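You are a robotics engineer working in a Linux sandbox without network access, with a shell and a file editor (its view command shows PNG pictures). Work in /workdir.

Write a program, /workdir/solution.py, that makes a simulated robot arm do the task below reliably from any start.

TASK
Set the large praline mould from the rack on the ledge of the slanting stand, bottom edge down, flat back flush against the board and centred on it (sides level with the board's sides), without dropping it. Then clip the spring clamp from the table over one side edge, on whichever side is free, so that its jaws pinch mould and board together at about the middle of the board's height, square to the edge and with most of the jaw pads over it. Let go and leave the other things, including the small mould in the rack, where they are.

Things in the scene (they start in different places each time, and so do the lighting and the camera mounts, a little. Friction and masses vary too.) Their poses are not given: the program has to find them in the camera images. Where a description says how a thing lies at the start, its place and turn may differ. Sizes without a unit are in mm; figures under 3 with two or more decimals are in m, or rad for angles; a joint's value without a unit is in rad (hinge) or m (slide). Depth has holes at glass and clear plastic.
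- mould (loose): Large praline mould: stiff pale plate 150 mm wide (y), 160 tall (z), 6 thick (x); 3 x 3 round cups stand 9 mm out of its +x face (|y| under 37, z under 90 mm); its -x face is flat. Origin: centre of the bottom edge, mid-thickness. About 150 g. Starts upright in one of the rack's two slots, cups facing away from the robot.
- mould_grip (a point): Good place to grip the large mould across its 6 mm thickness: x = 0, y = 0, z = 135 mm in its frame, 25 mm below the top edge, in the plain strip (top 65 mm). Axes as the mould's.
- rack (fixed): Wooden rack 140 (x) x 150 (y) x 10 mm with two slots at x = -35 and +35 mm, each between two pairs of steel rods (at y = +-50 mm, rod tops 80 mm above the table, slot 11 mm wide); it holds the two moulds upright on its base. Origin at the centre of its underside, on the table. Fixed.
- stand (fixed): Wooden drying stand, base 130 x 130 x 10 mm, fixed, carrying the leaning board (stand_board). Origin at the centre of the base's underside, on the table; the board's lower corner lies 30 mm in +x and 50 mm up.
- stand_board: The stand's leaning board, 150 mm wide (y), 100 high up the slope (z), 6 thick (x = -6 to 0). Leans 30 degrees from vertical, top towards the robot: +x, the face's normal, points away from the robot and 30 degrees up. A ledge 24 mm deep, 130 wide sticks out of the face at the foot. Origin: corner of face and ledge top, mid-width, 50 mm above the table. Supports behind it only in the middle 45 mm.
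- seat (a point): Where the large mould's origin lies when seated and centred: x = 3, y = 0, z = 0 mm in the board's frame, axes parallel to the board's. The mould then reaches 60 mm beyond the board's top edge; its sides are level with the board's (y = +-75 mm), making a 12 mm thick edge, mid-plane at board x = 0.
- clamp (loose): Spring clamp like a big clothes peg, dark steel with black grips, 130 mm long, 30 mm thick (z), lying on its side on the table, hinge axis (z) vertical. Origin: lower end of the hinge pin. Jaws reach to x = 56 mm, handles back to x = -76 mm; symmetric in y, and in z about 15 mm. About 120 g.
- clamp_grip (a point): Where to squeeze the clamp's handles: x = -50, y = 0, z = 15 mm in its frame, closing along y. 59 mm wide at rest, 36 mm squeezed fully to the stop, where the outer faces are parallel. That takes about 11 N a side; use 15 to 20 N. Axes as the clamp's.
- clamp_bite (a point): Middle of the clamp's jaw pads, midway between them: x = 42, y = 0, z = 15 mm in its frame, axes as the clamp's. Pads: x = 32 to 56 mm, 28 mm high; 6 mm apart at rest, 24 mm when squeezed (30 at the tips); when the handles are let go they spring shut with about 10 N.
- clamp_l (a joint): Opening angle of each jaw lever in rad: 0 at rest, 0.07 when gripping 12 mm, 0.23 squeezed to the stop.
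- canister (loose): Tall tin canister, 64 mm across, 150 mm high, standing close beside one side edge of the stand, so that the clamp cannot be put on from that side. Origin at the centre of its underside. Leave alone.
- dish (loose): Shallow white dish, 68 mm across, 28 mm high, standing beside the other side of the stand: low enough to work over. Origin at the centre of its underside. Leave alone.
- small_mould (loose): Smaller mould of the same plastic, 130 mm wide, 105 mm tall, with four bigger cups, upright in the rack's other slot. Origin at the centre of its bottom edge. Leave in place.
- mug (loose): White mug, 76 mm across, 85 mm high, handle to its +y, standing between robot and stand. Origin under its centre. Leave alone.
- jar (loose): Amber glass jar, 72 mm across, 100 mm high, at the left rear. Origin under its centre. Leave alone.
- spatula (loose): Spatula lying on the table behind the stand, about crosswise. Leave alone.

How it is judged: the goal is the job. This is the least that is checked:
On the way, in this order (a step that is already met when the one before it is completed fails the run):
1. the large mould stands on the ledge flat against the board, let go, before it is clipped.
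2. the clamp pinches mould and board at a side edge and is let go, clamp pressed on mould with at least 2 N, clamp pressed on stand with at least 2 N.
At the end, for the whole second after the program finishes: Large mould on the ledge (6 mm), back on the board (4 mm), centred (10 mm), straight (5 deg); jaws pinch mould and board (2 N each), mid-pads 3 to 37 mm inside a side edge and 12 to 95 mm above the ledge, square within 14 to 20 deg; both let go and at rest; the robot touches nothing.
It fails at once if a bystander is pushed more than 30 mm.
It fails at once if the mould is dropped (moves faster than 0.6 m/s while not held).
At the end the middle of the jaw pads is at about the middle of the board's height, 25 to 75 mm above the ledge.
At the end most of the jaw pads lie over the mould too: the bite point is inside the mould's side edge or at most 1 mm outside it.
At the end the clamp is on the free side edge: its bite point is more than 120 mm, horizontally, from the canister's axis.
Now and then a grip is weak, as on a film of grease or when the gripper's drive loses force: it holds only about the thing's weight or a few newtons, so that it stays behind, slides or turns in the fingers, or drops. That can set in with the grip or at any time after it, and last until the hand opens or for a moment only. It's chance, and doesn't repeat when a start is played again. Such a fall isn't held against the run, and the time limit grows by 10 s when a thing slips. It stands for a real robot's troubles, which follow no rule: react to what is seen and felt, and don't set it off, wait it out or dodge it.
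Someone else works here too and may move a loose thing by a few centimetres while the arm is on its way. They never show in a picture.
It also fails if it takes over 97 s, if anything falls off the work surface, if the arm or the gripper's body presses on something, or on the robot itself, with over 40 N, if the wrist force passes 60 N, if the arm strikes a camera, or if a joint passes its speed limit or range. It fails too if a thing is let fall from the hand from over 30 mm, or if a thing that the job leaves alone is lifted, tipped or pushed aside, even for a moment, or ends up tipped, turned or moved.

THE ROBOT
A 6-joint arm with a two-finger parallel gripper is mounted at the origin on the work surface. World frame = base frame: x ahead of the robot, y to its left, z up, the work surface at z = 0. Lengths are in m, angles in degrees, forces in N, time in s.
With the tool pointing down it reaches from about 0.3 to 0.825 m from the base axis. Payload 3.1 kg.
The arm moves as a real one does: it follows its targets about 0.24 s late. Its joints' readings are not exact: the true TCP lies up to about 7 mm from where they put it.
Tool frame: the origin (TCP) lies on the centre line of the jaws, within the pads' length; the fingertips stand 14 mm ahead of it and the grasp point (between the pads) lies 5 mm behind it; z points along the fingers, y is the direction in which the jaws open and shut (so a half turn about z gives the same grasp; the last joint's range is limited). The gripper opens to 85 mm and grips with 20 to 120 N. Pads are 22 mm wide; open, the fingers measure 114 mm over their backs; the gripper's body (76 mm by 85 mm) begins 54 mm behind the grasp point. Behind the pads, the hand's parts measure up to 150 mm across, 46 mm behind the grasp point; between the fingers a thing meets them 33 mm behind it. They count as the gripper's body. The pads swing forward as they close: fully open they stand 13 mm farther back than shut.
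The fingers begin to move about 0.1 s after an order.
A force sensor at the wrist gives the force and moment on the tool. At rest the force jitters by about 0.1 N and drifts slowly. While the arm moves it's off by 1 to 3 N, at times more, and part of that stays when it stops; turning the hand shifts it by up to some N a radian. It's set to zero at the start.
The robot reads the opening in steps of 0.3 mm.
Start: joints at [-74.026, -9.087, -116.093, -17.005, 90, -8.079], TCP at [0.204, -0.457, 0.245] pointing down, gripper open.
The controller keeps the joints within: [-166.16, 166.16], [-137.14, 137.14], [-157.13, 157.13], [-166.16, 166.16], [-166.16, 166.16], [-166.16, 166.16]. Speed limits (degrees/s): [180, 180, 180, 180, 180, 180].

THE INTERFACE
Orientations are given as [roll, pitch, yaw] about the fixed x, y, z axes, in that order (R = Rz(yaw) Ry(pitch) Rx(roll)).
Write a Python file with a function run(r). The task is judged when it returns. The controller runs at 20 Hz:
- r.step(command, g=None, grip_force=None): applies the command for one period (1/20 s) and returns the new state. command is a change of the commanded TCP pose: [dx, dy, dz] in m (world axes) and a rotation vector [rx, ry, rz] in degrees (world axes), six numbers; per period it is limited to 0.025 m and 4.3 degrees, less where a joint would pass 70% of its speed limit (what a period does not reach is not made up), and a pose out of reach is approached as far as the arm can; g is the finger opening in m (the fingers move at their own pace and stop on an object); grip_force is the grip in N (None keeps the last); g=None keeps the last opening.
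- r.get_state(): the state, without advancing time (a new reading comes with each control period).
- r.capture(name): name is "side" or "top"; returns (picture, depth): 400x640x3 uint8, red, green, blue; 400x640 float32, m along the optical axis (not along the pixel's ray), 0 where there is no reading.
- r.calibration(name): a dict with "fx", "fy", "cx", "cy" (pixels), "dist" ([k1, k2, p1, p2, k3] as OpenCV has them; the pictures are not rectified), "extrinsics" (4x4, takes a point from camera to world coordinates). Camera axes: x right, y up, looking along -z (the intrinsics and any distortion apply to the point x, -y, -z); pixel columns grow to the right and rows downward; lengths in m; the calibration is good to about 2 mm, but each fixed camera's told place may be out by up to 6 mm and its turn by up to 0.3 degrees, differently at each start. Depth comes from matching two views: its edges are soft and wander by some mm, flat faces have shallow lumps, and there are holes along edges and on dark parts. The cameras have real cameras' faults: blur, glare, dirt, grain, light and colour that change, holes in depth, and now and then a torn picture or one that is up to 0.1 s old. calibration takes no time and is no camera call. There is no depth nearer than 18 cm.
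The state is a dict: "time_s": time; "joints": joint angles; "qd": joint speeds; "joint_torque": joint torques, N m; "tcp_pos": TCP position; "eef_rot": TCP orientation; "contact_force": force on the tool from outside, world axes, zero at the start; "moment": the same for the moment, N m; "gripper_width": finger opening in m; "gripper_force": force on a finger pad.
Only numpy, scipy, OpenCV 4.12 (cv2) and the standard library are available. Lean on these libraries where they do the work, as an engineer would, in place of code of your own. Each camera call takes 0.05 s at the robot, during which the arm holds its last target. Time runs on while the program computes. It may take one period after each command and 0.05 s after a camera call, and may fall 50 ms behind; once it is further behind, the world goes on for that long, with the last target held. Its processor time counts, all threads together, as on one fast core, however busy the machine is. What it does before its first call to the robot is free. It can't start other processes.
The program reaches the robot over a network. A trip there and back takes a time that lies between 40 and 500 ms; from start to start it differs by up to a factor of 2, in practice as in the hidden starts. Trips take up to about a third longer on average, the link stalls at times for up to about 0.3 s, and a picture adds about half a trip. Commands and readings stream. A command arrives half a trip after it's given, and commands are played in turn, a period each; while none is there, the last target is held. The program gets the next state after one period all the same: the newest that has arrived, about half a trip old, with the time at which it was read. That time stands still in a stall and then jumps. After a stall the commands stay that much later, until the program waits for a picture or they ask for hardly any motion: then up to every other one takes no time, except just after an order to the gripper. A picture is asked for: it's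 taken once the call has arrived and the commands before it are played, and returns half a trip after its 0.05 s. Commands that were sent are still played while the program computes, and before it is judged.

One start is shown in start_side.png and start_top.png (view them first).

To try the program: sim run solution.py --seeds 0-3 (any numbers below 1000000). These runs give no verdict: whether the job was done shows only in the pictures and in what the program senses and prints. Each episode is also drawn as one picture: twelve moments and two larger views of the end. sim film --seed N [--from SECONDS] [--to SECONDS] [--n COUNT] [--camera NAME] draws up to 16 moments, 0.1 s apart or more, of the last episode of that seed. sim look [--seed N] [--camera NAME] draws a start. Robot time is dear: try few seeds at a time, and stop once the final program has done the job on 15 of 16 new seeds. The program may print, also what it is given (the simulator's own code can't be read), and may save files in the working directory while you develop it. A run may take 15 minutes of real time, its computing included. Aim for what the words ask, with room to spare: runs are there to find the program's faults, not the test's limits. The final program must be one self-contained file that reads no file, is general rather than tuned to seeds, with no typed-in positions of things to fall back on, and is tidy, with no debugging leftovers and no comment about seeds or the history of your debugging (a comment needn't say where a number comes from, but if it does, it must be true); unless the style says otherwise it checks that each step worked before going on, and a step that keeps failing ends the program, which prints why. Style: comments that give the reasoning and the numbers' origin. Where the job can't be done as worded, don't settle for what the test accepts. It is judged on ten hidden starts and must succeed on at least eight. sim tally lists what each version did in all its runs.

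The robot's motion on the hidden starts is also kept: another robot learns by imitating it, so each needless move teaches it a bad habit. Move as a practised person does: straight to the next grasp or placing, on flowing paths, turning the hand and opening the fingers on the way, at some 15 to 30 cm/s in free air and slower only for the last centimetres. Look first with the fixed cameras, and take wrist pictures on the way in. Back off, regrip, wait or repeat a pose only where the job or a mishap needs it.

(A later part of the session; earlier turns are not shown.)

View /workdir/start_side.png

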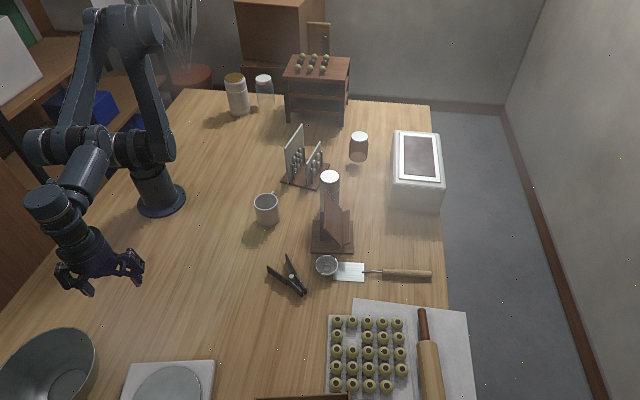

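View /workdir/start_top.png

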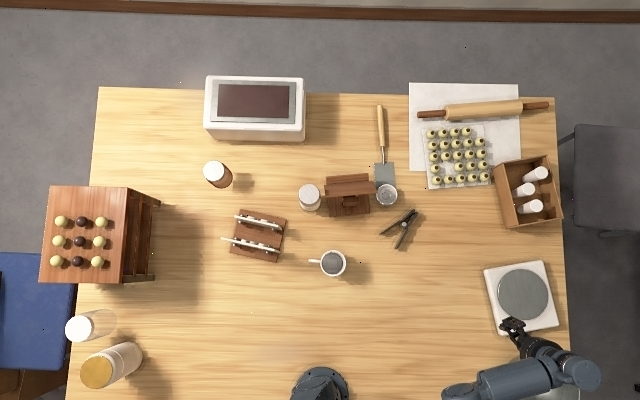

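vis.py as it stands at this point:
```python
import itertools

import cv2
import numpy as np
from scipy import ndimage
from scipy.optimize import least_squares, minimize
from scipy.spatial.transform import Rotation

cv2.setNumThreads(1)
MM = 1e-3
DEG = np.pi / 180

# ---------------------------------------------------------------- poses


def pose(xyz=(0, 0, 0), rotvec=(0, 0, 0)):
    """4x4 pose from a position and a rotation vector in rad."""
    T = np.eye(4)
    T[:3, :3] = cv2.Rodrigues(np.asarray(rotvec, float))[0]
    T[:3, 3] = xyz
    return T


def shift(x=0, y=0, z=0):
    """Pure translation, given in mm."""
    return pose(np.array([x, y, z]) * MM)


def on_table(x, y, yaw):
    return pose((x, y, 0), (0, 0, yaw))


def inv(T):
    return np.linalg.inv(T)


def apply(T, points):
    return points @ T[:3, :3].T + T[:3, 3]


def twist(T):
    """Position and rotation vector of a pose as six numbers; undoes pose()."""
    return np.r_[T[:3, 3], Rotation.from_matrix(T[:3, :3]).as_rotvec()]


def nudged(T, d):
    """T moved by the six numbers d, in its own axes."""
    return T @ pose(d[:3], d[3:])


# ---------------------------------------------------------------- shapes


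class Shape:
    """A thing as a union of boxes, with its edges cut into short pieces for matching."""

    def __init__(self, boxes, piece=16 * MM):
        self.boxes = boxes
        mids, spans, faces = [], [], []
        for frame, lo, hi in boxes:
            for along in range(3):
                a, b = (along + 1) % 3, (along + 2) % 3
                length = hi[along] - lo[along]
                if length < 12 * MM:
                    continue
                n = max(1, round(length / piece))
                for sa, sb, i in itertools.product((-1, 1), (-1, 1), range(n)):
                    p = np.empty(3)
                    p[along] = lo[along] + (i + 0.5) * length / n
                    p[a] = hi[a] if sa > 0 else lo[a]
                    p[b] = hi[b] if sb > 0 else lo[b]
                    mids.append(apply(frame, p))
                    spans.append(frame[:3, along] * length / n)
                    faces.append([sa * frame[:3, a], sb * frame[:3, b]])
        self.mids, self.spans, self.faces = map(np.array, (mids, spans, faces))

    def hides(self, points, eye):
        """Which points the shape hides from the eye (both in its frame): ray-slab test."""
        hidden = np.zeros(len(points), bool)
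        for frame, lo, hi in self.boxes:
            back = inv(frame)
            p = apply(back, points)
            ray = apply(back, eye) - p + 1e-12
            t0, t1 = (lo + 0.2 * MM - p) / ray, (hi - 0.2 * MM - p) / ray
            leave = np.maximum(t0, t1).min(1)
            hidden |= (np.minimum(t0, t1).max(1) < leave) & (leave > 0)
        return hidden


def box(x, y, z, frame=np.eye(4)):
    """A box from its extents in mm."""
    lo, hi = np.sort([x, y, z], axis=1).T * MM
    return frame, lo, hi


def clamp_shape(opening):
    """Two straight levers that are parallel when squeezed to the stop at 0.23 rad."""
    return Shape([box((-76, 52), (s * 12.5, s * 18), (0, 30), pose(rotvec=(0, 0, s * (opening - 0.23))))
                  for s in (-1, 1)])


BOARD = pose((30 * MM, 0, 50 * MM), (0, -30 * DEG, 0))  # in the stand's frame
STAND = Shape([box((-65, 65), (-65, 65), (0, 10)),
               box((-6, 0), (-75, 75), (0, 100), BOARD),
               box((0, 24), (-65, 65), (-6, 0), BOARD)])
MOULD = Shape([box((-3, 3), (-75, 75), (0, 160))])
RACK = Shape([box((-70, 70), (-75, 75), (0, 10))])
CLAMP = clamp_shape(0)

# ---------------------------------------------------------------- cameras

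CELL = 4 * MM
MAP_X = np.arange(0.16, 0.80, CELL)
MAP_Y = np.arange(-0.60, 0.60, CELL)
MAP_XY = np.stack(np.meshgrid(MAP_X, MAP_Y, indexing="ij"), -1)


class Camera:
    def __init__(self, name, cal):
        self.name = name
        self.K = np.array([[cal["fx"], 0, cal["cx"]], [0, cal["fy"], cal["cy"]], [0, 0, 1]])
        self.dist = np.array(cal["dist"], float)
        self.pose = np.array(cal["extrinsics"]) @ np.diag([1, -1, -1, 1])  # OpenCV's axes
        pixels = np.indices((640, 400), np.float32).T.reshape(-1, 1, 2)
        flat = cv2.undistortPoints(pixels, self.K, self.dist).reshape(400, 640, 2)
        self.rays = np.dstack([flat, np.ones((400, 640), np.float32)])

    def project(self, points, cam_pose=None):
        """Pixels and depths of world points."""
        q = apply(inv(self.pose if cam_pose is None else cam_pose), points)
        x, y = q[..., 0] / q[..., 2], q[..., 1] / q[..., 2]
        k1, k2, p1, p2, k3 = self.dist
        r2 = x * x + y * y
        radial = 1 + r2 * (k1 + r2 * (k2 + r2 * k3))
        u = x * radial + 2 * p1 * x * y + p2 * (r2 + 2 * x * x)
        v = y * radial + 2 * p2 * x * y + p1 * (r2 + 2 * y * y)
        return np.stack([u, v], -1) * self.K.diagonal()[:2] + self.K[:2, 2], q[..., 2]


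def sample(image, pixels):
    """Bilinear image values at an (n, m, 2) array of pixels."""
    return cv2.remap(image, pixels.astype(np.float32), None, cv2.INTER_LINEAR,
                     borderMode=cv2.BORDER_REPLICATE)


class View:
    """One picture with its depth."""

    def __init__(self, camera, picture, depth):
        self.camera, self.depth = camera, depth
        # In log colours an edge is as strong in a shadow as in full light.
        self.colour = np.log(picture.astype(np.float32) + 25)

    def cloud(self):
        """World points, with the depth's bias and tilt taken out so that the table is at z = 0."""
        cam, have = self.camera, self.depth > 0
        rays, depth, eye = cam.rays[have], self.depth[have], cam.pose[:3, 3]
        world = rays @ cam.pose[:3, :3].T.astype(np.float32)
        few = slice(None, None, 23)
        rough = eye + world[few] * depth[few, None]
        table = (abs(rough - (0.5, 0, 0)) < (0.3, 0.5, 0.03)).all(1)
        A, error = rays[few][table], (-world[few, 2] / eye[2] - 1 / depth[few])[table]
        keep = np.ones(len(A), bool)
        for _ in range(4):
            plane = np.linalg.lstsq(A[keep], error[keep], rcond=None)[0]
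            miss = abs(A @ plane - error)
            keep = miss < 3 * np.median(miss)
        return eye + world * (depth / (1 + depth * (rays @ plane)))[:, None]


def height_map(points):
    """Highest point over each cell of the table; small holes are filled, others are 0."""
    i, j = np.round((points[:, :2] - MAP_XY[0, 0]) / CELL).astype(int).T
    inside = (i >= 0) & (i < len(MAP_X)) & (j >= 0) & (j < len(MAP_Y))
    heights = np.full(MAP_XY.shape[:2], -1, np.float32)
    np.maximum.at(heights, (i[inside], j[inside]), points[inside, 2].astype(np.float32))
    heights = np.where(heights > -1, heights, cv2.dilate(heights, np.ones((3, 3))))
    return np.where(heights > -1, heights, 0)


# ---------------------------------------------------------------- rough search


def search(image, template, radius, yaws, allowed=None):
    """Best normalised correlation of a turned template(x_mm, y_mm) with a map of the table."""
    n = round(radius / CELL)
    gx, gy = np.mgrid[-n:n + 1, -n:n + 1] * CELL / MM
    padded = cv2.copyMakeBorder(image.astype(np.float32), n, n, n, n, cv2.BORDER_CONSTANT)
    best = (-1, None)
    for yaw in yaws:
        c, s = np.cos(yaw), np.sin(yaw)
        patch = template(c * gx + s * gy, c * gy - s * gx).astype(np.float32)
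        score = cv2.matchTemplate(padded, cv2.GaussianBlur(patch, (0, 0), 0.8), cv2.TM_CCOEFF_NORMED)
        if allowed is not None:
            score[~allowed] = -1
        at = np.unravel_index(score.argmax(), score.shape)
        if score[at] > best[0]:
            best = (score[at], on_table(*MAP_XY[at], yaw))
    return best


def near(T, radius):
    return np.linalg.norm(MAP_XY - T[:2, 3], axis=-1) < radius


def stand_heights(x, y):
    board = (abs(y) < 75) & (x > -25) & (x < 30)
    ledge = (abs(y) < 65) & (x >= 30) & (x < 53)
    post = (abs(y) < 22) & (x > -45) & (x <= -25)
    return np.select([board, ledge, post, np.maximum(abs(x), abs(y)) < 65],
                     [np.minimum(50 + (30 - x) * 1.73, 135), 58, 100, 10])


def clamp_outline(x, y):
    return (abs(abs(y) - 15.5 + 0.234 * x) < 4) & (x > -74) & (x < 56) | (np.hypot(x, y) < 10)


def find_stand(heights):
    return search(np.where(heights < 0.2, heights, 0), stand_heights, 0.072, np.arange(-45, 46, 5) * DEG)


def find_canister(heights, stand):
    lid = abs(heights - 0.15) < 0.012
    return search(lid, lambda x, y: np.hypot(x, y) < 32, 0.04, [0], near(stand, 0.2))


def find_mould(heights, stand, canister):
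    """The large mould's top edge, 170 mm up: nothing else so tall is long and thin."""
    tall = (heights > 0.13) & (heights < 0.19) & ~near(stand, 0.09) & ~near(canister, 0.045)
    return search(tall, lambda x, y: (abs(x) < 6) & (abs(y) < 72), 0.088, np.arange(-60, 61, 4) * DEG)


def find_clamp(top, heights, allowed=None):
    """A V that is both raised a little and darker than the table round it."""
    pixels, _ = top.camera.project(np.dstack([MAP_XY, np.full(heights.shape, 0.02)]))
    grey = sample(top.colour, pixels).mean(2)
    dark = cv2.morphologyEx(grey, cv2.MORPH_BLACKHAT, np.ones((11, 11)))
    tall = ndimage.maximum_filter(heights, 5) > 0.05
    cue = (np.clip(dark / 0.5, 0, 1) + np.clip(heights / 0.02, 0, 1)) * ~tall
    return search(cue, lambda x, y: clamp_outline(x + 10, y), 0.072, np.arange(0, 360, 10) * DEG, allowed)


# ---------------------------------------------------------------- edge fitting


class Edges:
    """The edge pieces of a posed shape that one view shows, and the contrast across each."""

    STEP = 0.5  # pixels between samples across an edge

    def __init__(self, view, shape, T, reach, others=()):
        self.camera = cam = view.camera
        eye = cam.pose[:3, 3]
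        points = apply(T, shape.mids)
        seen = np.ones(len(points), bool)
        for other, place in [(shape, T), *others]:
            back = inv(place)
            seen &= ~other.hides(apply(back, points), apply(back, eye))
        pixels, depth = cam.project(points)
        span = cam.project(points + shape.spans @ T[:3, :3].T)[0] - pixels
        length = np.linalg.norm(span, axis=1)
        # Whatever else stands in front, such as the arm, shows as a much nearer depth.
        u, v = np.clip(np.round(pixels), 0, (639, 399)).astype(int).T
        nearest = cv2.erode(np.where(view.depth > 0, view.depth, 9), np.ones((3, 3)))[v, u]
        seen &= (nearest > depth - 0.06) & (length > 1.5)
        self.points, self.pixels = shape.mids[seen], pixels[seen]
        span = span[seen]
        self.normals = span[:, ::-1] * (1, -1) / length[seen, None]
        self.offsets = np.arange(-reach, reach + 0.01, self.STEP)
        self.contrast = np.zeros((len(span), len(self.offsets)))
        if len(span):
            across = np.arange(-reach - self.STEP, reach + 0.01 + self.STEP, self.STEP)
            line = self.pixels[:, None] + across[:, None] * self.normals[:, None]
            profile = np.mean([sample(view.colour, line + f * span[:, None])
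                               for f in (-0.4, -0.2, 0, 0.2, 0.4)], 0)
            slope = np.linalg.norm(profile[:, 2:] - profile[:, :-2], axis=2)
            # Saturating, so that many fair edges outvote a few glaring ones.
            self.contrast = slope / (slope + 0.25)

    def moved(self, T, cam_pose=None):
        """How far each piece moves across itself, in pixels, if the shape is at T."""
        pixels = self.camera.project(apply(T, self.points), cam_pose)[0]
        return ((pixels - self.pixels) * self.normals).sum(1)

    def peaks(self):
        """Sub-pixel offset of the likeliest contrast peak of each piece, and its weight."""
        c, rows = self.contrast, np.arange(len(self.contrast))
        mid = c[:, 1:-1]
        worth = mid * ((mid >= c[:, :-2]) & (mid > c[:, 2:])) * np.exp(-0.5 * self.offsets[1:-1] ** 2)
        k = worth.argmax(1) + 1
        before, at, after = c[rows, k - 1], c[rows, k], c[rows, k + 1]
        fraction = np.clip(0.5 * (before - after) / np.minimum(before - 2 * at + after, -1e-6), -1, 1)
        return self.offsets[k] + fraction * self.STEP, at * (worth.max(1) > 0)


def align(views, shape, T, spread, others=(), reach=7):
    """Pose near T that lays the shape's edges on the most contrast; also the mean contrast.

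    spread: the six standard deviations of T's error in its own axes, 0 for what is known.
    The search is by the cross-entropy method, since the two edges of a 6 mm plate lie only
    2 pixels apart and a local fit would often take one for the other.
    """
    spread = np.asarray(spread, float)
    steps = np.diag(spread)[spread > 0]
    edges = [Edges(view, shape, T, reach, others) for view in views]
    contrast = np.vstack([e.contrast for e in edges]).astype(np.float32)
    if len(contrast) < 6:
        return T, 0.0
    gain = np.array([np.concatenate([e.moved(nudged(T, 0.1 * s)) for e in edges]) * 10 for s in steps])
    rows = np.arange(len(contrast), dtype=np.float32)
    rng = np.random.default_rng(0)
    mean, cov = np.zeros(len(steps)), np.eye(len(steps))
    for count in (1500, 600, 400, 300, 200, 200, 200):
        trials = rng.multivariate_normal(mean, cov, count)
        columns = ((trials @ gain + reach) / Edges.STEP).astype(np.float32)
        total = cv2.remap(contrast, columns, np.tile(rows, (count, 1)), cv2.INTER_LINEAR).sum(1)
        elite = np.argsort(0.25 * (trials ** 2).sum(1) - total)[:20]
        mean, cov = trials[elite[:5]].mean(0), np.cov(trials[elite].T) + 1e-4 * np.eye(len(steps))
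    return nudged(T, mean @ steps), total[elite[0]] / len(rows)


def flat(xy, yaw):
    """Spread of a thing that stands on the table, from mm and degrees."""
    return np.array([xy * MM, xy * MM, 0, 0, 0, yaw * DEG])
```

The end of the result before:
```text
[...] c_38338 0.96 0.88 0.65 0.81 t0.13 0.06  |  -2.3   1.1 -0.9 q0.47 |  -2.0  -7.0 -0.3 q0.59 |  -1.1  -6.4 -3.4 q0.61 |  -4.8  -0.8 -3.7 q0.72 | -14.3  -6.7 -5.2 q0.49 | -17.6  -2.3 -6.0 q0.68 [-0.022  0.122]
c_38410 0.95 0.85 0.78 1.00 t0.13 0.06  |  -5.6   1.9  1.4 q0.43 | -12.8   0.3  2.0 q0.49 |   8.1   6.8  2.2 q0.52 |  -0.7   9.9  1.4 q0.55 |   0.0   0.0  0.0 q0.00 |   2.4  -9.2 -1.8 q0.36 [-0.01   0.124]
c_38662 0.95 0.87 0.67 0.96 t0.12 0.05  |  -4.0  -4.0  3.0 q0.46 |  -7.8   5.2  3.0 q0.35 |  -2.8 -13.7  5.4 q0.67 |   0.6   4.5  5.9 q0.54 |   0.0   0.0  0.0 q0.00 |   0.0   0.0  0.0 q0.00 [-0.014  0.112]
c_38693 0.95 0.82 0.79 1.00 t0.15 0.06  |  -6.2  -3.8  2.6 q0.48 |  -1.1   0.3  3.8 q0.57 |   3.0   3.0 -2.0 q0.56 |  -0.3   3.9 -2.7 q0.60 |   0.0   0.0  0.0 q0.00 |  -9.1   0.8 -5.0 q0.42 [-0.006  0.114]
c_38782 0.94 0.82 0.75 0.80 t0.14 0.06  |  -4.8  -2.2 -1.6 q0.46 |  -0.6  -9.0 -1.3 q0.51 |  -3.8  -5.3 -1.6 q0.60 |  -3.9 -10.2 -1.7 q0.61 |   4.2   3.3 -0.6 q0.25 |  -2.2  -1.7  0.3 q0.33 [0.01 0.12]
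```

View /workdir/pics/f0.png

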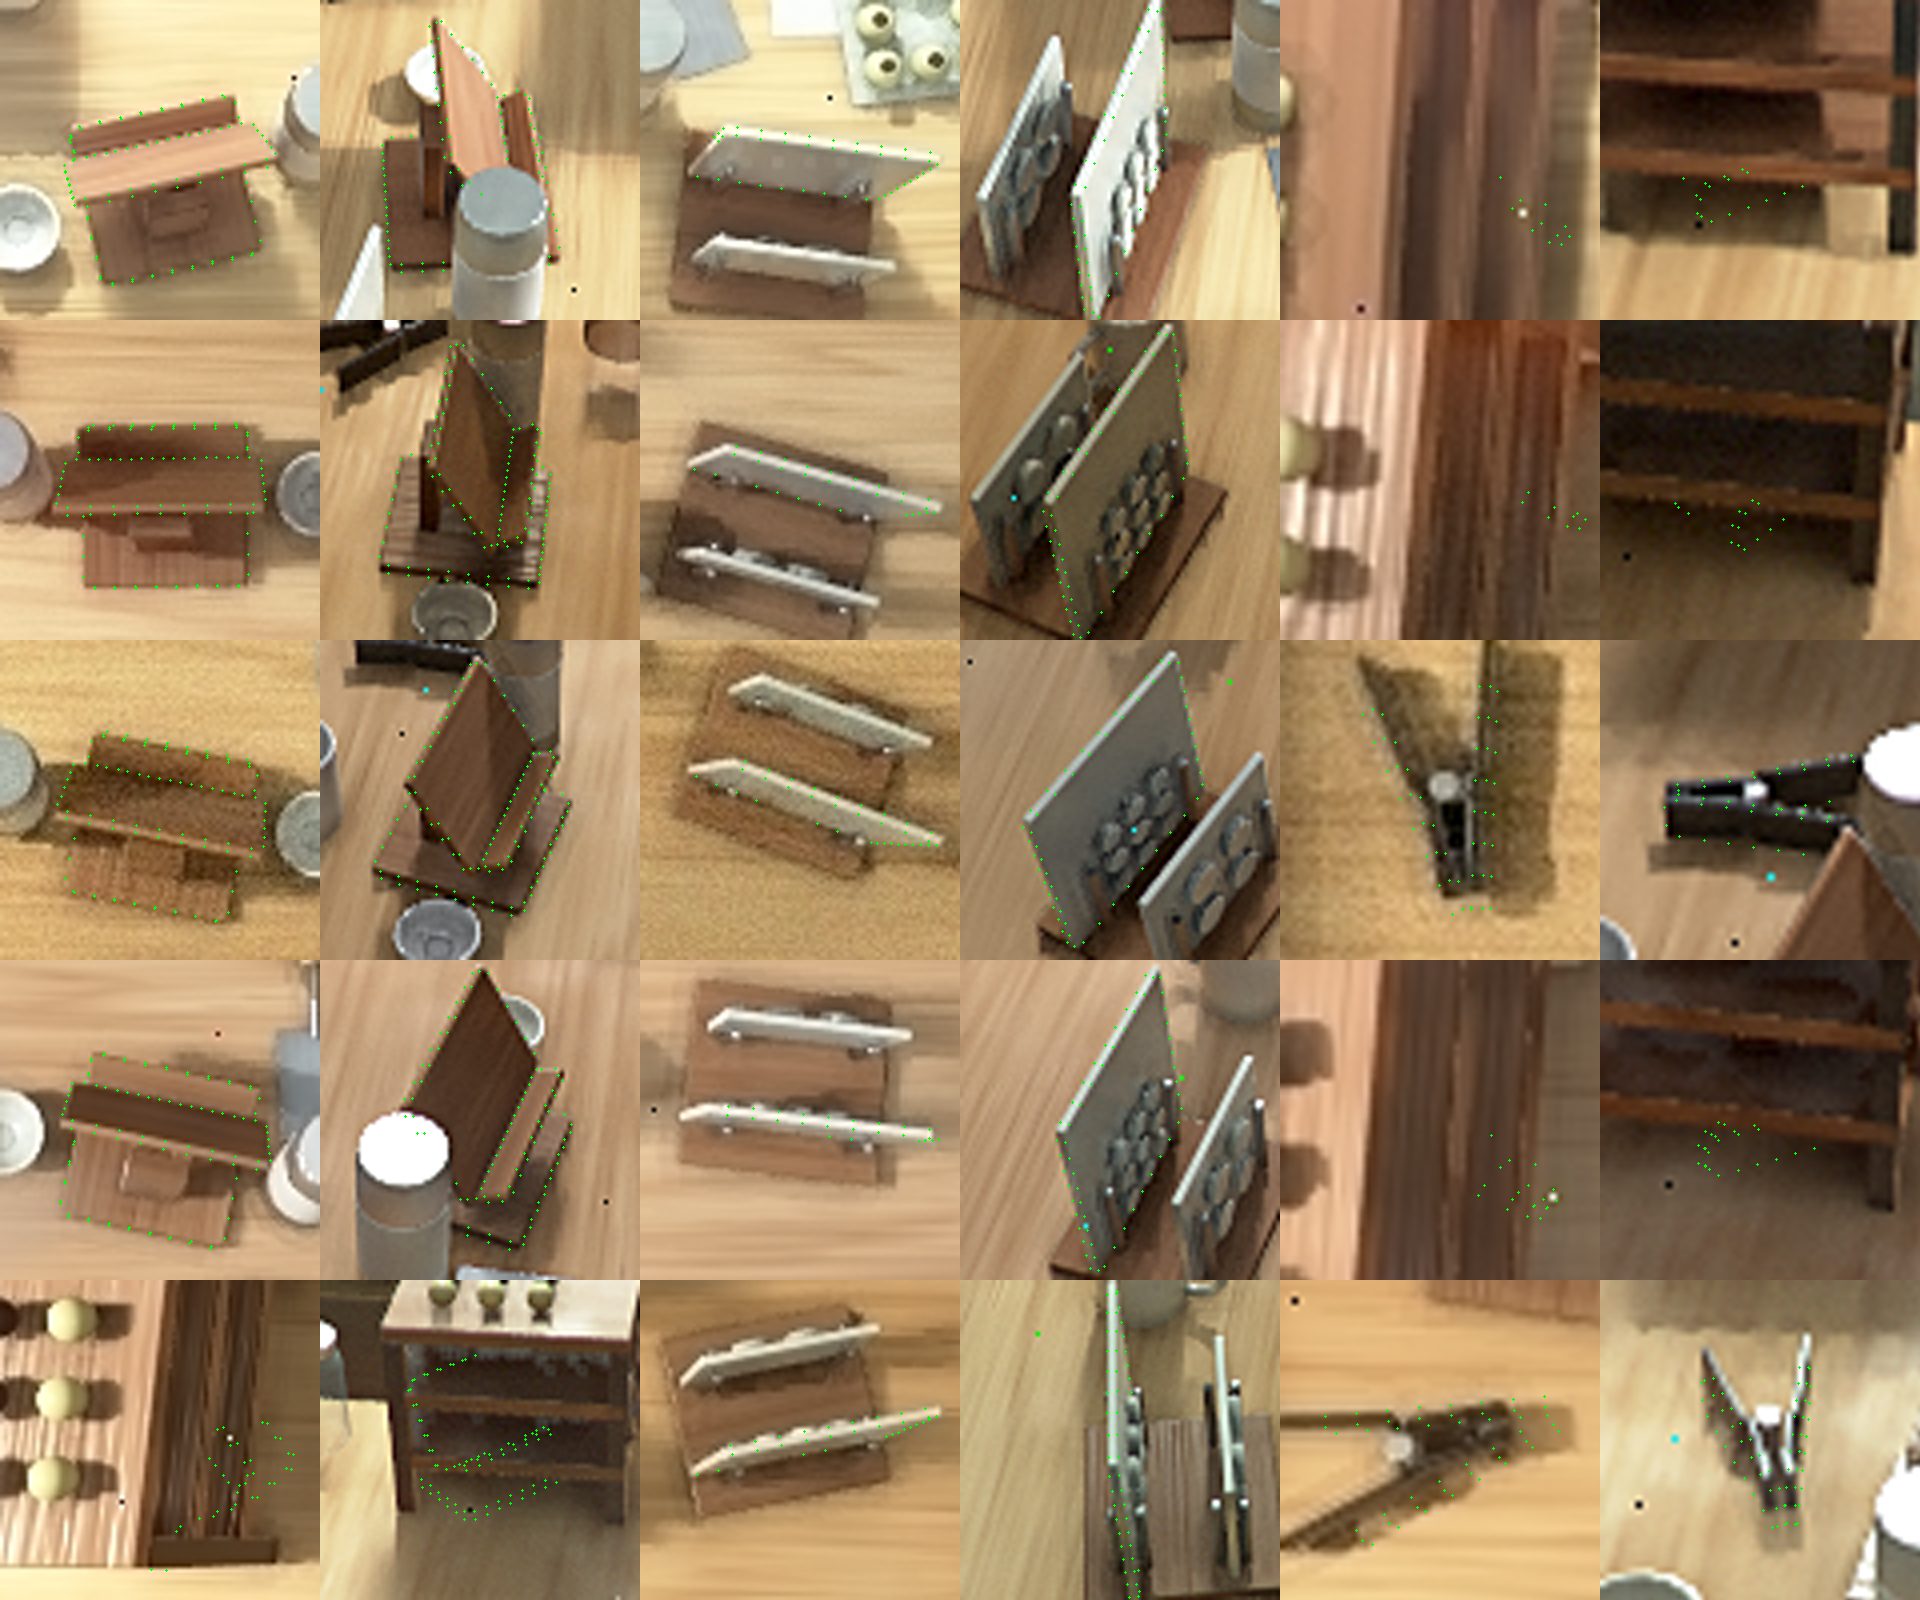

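```bash
cd /workdir; python3 - <<'E'
s=open('vis.py').read()
s=s.replace('''    best = (-1, None)
''','''    size = (2 * n + 1, 2 * n + 1)
    mean = cv2.blur(padded, size)
    deviation = np.sqrt(np.maximum(cv2.blur(padded ** 2, size) - mean ** 2, 0))[n:-n, n:-n]
    best = (-1, None)
''')
s=s.replace('''        score = cv2.matchTemplate(padded, cv2.GaussianBlur(patch, (0, 0), 0.8), cv2.TM_CCOEFF_NORMED)
''','''        patch = cv2.GaussianBlur(patch, (0, 0), 0.8)
        # Map and template share their unit, so a faint likeness on bare table scores low.
        score = cv2.matchTemplate(padded, patch - patch.mean(), cv2.TM_CCORR) / (
            patch.size * patch.std() * np.maximum(deviation, 0.7 * patch.std()))
''')
s=s.replace("135), 58, 100, 10])","135), 58, 100, 10]) * MM")
s=s.replace("(x > -25) & (x < 30)","(x > -21) & (x < 34)").replace("(x >= 30) & (x < 53)","(x >= 34) & (x < 58)").replace("(x > -45) & (x <= -25)","(x > -40) & (x <= -21)").replace("(30 - x) * 1.73","(35 - x) * 1.6")
s=s.replace("clamp_outline(x + 10, y)","clamp_outline(x - 10, y)")
open('vis.py','w').write(s)
E
OMP_NUM_THREADS=1 python3 t1.py
```

View /workdir/pics/f0.png

View /workdir/pics/f1.png

```text
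c0_868. 0.91 0.91 0.83 0.81 t0.13 0.06  |  -1.5   2.8  1.5 q0.53 |   2.3 -12.6  1.3 q0.59 |  -2.9  10.2 -0.9 q0.56 |   5.6  -4.8 -1.5 q0.64 |  -0.3   1.5  3.9 q0.56 |  -5.3  14.6  1.0 q0.73 [ 0.007 -0.119]
c1_869. 0.93 0.85 0.86 0.79 t0.12 0.06  |  -4.0  -3.0  1.9 q0.53 |  -0.3  -3.0  2.0 q0.55 |  -1.4  -3.0  1.5 q0.64 |   0.3  -2.8  2.0 q0.64 |  -3.6   1.7 -0.5 q0.46 |  -5.1  -5.6 -1.5 q0.71 [0.008 0.112]
c2_865. 0.94 0.85 0.84 0.74 t0.11 0.07  |  -1.8  -2.4 -1.3 q0.48 |  -2.1  -1.2  0.6 q0.61 |   0.0   4.5  0.0 q0.64 |   0.6   4.3  0.7 q0.59 |  -6.5  -1.6  0.0 q0.52 |  -3.5  -2.2  1.7 q0.71 [-0.001  0.122]
c3_866. 0.93 0.87 0.79 0.76 t0.12 0.06  |  -3.6   1.9  1.8 q0.52 |  -8.6  -1.1  2.6 q0.62 |   2.6   1.3  1.2 q0.62 |  -2.9   3.0  1.7 q0.59 |  -0.9  -2.2 -1.6 q0.21 | -12.3  -0.2 -0.9 q0.72 [-0.01  -0.119]
c_34661 0.94 0.84 0.74 0.79 t0.11 0.07  |  -3.2  -4.0 -2.0 q0.48 |  -5.5  -0.9 -1.4 q0.56 |   1.6   2.9  0.5 q0.63 |  -0.3   1.9  1.0 q0.65 |  -3.3   0.6 -2.7 q0.55 |  -0.9   0.0 -1.8 q0.65 [-0.009 -0.121]
c_35087 0.92 0.85 0.83 0.83 t0.12 0.07  |  -2.5   2.1 -0.8 q0.48 |  -0.0  -2.0  0.0 q0.53 |  -3.3   8.7  1.5 q0.61 |   0.1   4.3  2.2 q0.66 |  -0.8   1.5  1.4 q0.50 |  -0.7   1.2  2.6 q0.56 [0.019 0.121]
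c_35677 0.95 0.84 0.67 0.80 t0.11 0.06  |  -1.8   2.7 -1.8 q0.40 |   5.0   6.4 -1.6 q0.56 |   1.3  -7.5 -4.8 q0.38 |  -1.3   3.3 -5.2 q0.62 |  -0.2   3.4  5.3 q0.40 |   2.3   0.5  3.9 q0.66 [-0.014  0.124]
c_35723 0.92 0.90 0.75 0.78 t0.11 0.06  |  -1.9  -2.0  2.9 q0.45 |  -1.8  -3.4  1.4 q0.43 |  -0.2  -2.5  0.2 q0.58 |  -4.0  -4.5  0.1 q0.58 |  -0.0   0.0  0.0 q0.53 |  -0.3   1.7  1.4 q0.73 [-0.009  0.12 ]
c_35976 0.93 0.89 0.84 0.75 t0.12 0.06  |  -3.6   1.6  2.4 q0.53 |  -4.0   3.4  2.9 q0.52 |  -1.0   4.4 -1.2 q0.59 |  -0.0   2.2 -0.3 q0.55 |  -0.5   5.3 -0.7 q0.39 |   1.2   3.6 -5.0 q0.76 [-0.     0.124]
c_36018 0.94 0.85 0.85 0.81 t0.11 0.06  |  -1.7   2.2  1.2 q0.42 | -12.2   4.3  0.6 q0.48 |   5.8   4.4  1.3 q0.49 |  -1.5   3.5  2.2 q0.55 | -13.3  -4.7  0.2 q0.49 |   3.4   9.8  0.9 q0.66 [-0.005  0.125]
c_36072 0.94 0.84 0.83 0.69 t0.11 0.06  |  -2.8   1.2 -4.0 q0.40 |   1.0   2.0 -3.8 q0.54 |  -4.9   0.0 -2.6 q0.60 |   0.8   4.1 -2.7 q0.46 | -11.7  -5.9 -4.3 q0.48 |   0.2  -2.8 -2.0 q0.70 [-0.004  0.124]
c_36940 0.95 0.88 0.78 0.82 t0.11 0.07  |  -4.8   2.3 -2.4 q0.48 |  -9.8   2.9 -2.3 q0.56 |   5.4   1.9 -1.2 q0.60 |   0.8   2.3 -0.9 q0.62 |   0.7  -0.2 -0.0 q0.58 |  -7.3   5.7 -1.8 q0.70 [0.021 0.122]
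c_37046 0.93 0.85 0.75 0.78 t0.12 0.06  |  -4.7   0.6 -0.0 q0.47 |  -6.3   5.5  0.2 q0.40 |  -1.9  -0.9 -2.8 q0.35 |  -0.2   0.3 -3.4 q0.59 |  -0.6   2.7  4.6 q0.54 |  -2.0   5.8  5.2 q0.56 [-0.02  -0.117]
c_38096 0.90 0.84 0.83 0.78 t0.12 0.06  |  -4.1   2.2 -0.9 q0.45 |  -1.8  -7.8  0.1 q0.45 |  -1.6  -1.1 -3.4 q0.49 |   2.8 -10.8 -3.5 q0.58 |  -2.1   3.0  0.7 q0.51 |   2.9  -3.6 -0.9 q0.60 [-0.02 -0.12]
c_38176 0.92 0.85 0.68 0.80 t0.11 0.06  |  -4.4   0.1  2.4 q0.50 |  -6.7  -3.2  2.0 q0.50 |  -3.0  -1.7 -2.7 q0.71 |  -2.0 -12.5 -3.4 q0.52 |  -0.3  -1.6 -0.1 q0.54 |  -8.1  -2.5 -0.7 q0.63 [-0.026  0.115]
c_38338 0.96 0.88 0.65 0.79 t0.10 0.06  |   1.6   1.6 -0.2 q0.46 |   1.7  -6.3 -0.1 q0.59 |  -1.1  -6.4 -3.4 q0.61 |  -4.8  -0.8 -3.7 q0.72 |  -0.6  -3.7 -5.5 q0.54 |   5.6  -2.0 -5.9 q0.68 [-0.018  0.123]
c_38410 0.95 0.85 0.78 0.71 t0.11 0.07  |  -1.7   2.4  1.7 q0.43 |  -8.9   1.3  1.8 q0.49 |   8.1   6.8  2.2 q0.52 |  -0.7   9.9  1.4 q0.55 |   0.1   4.8  0.1 q0.40 |  -9.0  -5.2 -1.5 q0.66 [-0.006  0.125]
c_38662 0.95 0.87 0.67 0.78 t0.12 0.06  |  -0.1  -2.6  3.7 q0.45 |  -3.9   5.9  3.1 q0.35 |  -2.8 -13.7  5.4 q0.67 |   0.6   4.5  5.9 q0.54 |  -0.5   2.8  4.5 q0.57 |  -2.4   7.5  5.7 q0.52 [-0.01   0.113]
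c_38693 0.95 0.82 0.79 0.78 t0.11 0.07  |  -2.2  -3.2  2.3 q0.49 |   2.8   1.4  3.9 q0.57 |   3.0   3.0 -2.0 q0.56 |  -0.3   3.9 -2.7 q0.60 |   4.2   3.2  2.0 q0.49 |  -9.9   0.1  2.2 q0.61 [-0.002  0.115]
c_38782 0.94 0.82 0.75 0.79 t0.12 0.07  |  -0.8   2.0 -1.1 q0.47 |   4.1  -5.2 -2.0 q0.51 |  -3.8  -5.3 -1.6 q0.60 |  -3.9 -10.2 -1.7 q0.61 |   0.1   2.9  2.4 q0.42 |   4.1  -4.6  1.8 q0.63 [0.015 0.123]
```

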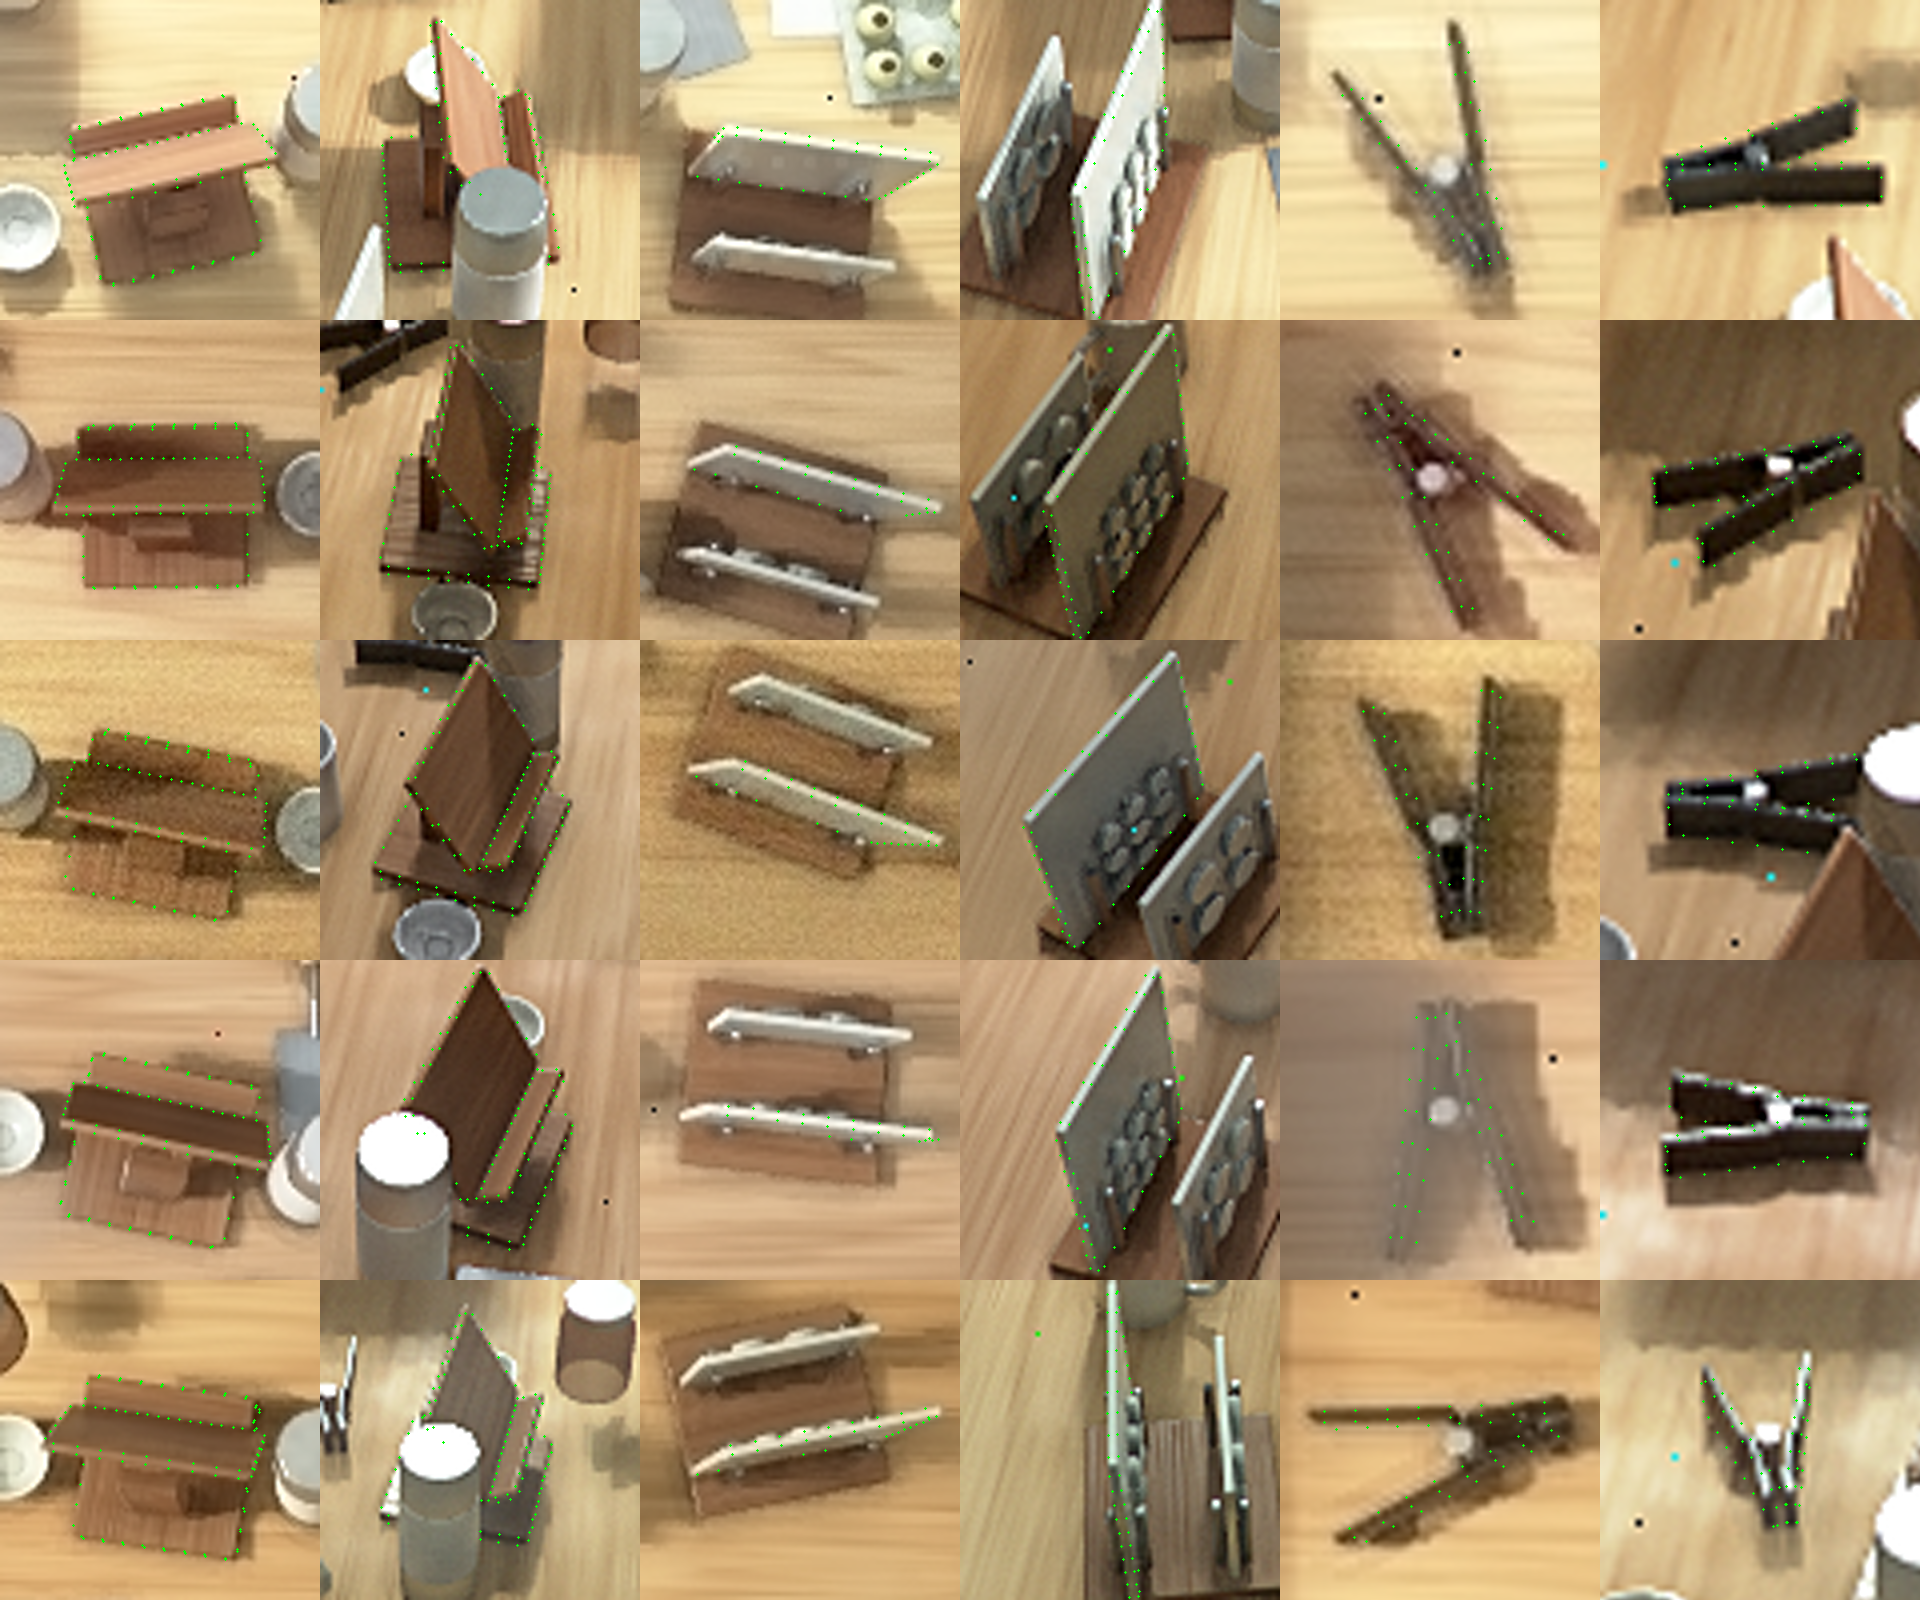

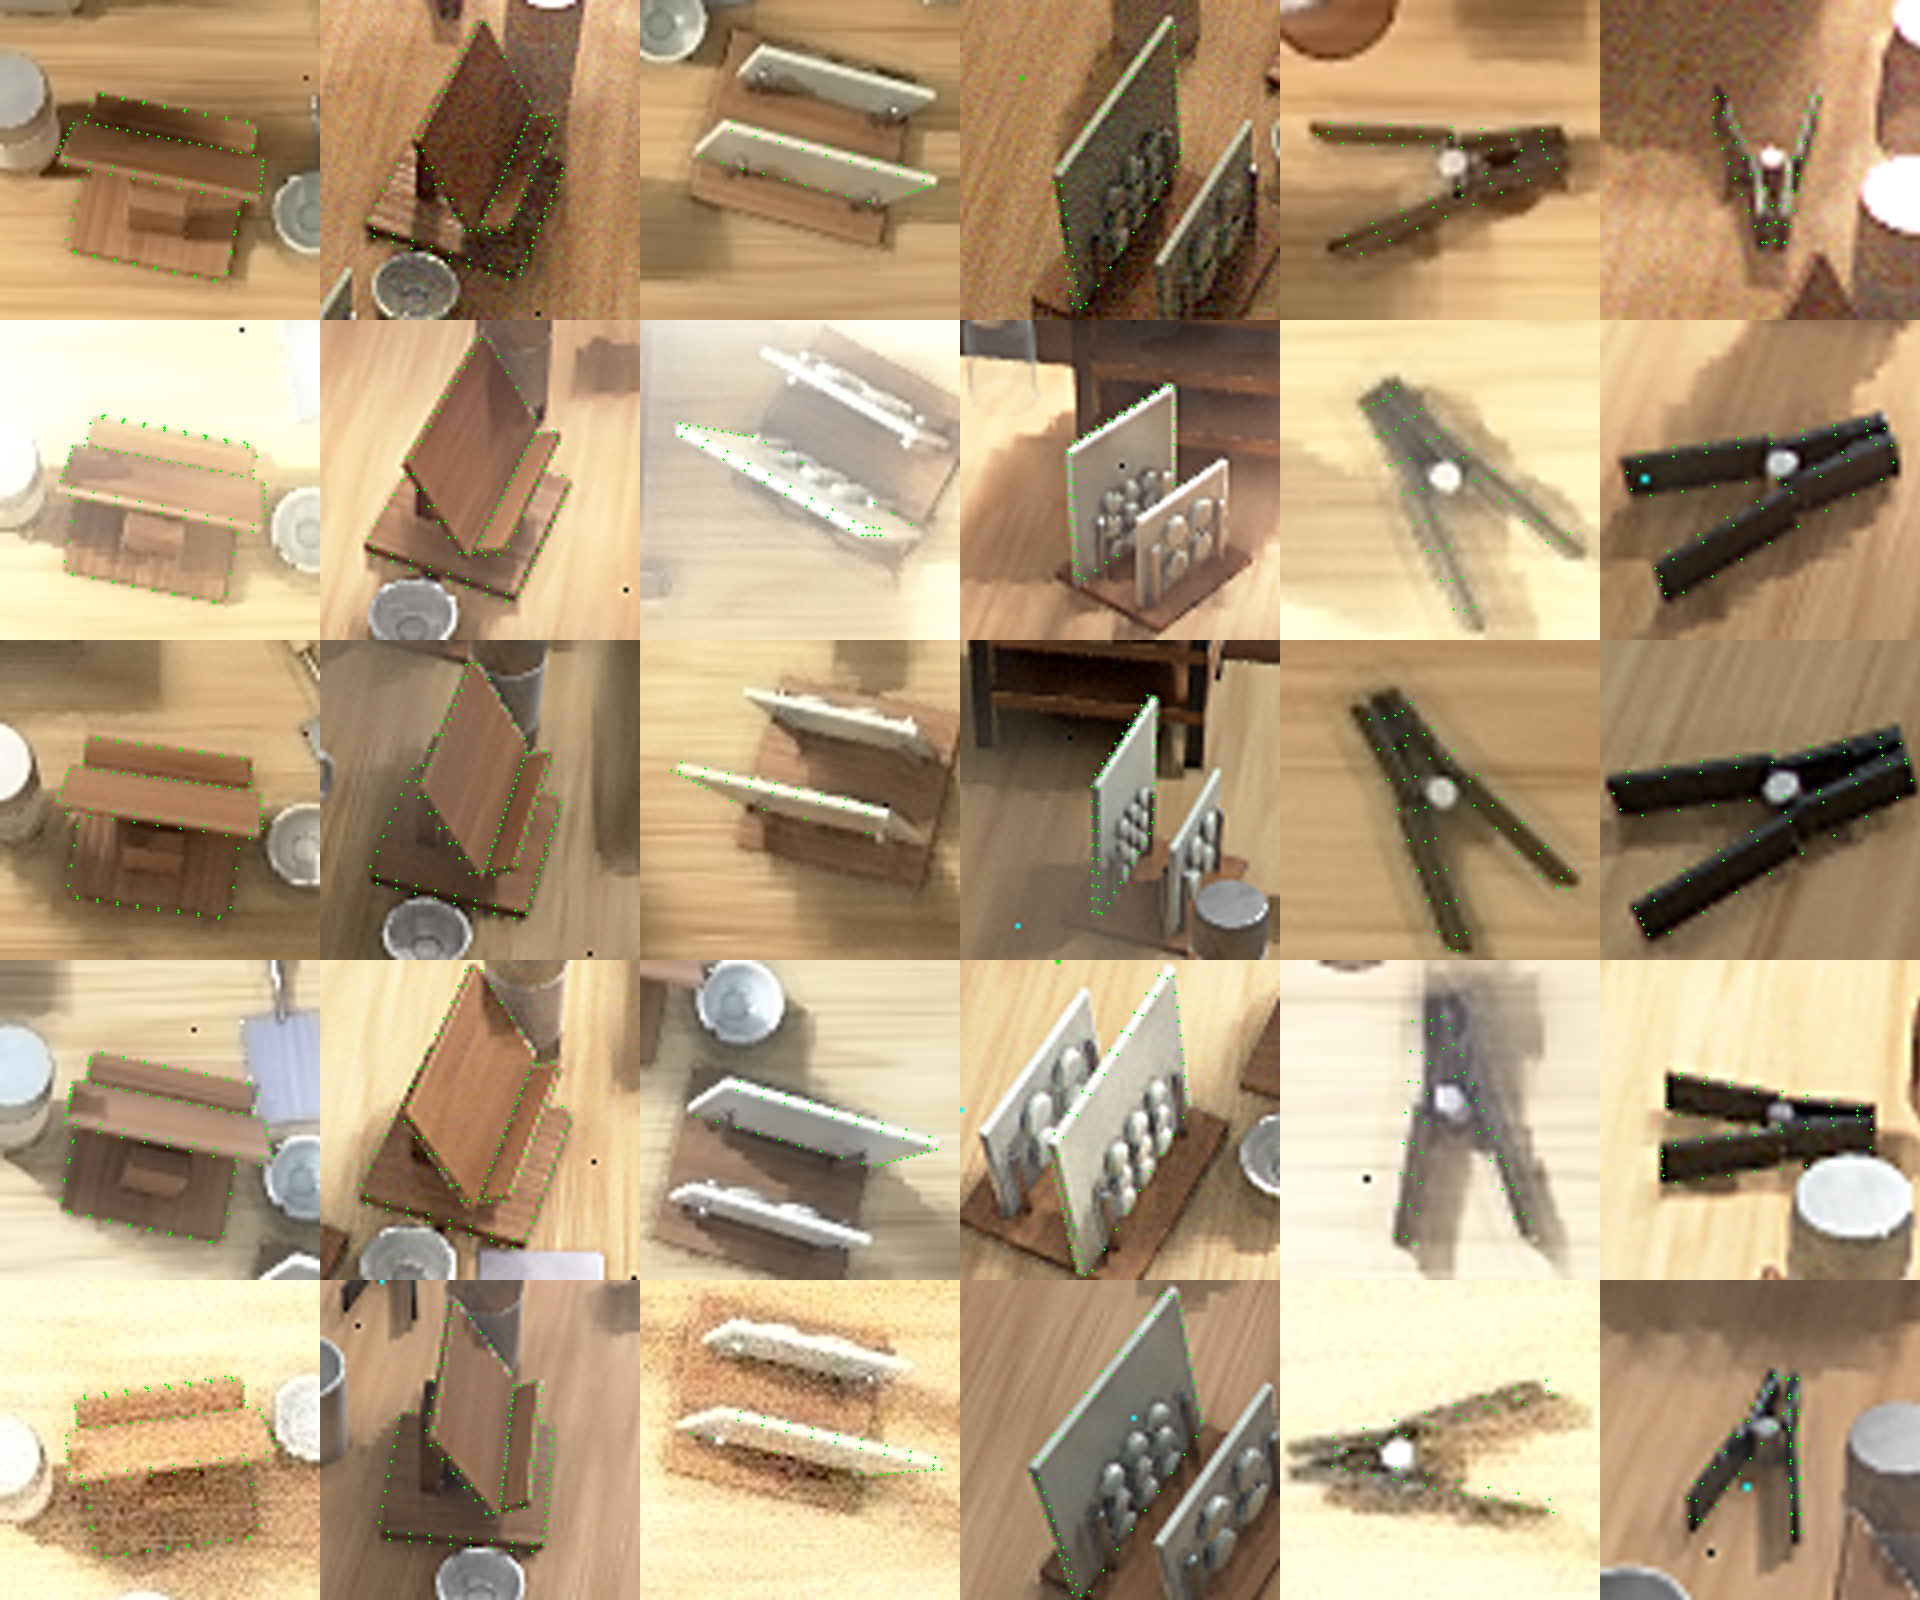

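```bash
cd /workdir; cat > t2.py <<'E'
from vis import *
import pickle,glob
acc=[]
gx,gy=np.meshgrid(np.arange(-90,70,.25),np.arange(-50,50,.25))
G=np.dstack([gx,gy,gx*0+30])*MM
for f in sorted(glob.glob('data/c*.pkl')):
    d=pickle.load(open(f,'rb'))
    v=View(Camera('top',d['top_cal']),*d['top'][0])
    s,K=find_clamp(v,height_map(v.cloud())); K=K@shift(x=10)
    K,q=align([v],CLAMP,K,flat(6,3))
    im=sample(v.colour,v.camera.project(apply(K,G))[0])[...,2]
    g=cv2.GaussianBlur(im,(0,0),16)-cv2.GaussianBlur(im,(0,0),32); g[np.hypot(gx,gy)>16]=-9
    i=np.unravel_index(g.argmax(),g.shape); print(gx[i],gy[i])
    K=K@shift(gx[i],gy[i])
    best=None
    for a in np.arange(-5,5,.5):
        im=sample(v.colour,v.camera.project(apply(K@pose(rotvec=(0,0,a*DEG)),G))[0]).mean(2)
        sc=im[(abs(abs(gy)-15+.234*gx)<3)&(gx<-20)&(gx>-70)].mean()
        if best is None or sc<best[0]: best=(sc,im)
    im=best[1]; acc.append((im-im.mean())/im.std())
a=np.median(acc+[x[::-1] for x in acc],0); a=cv2.normalize(a,None,0,255,cv2.NORM_MINMAX).astype(np.uint8)
a=cv2.cvtColor(cv2.resize(a,None,fx=2,fy=2),cv2.COLOR_GRAY2BGR); a[::80,::4]=(0,0,255); a[::4,::80]=(0,0,255)
cv2.imwrite('pics/a.png',a)
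E
python3 t2.py | paste -s
```

View /workdir/pics/a.png

```text
-3.0 -1.0	-2.0 0.25	3.75 0.25	-3.0 -0.5	1.25 -0.75	-1.5 -1.0	-3.0 0.0	1.5 2.25	2.25 -4.5	13.25 2.75	10.25 4.5	-0.25 -0.5	-0.5 0.5	-2.75 -0.75	-2.25 1.5	-2.0 -1.25	-7.25 -2.5	0.0 0.75	-4.25 -2.25	-2.0 1.75
```

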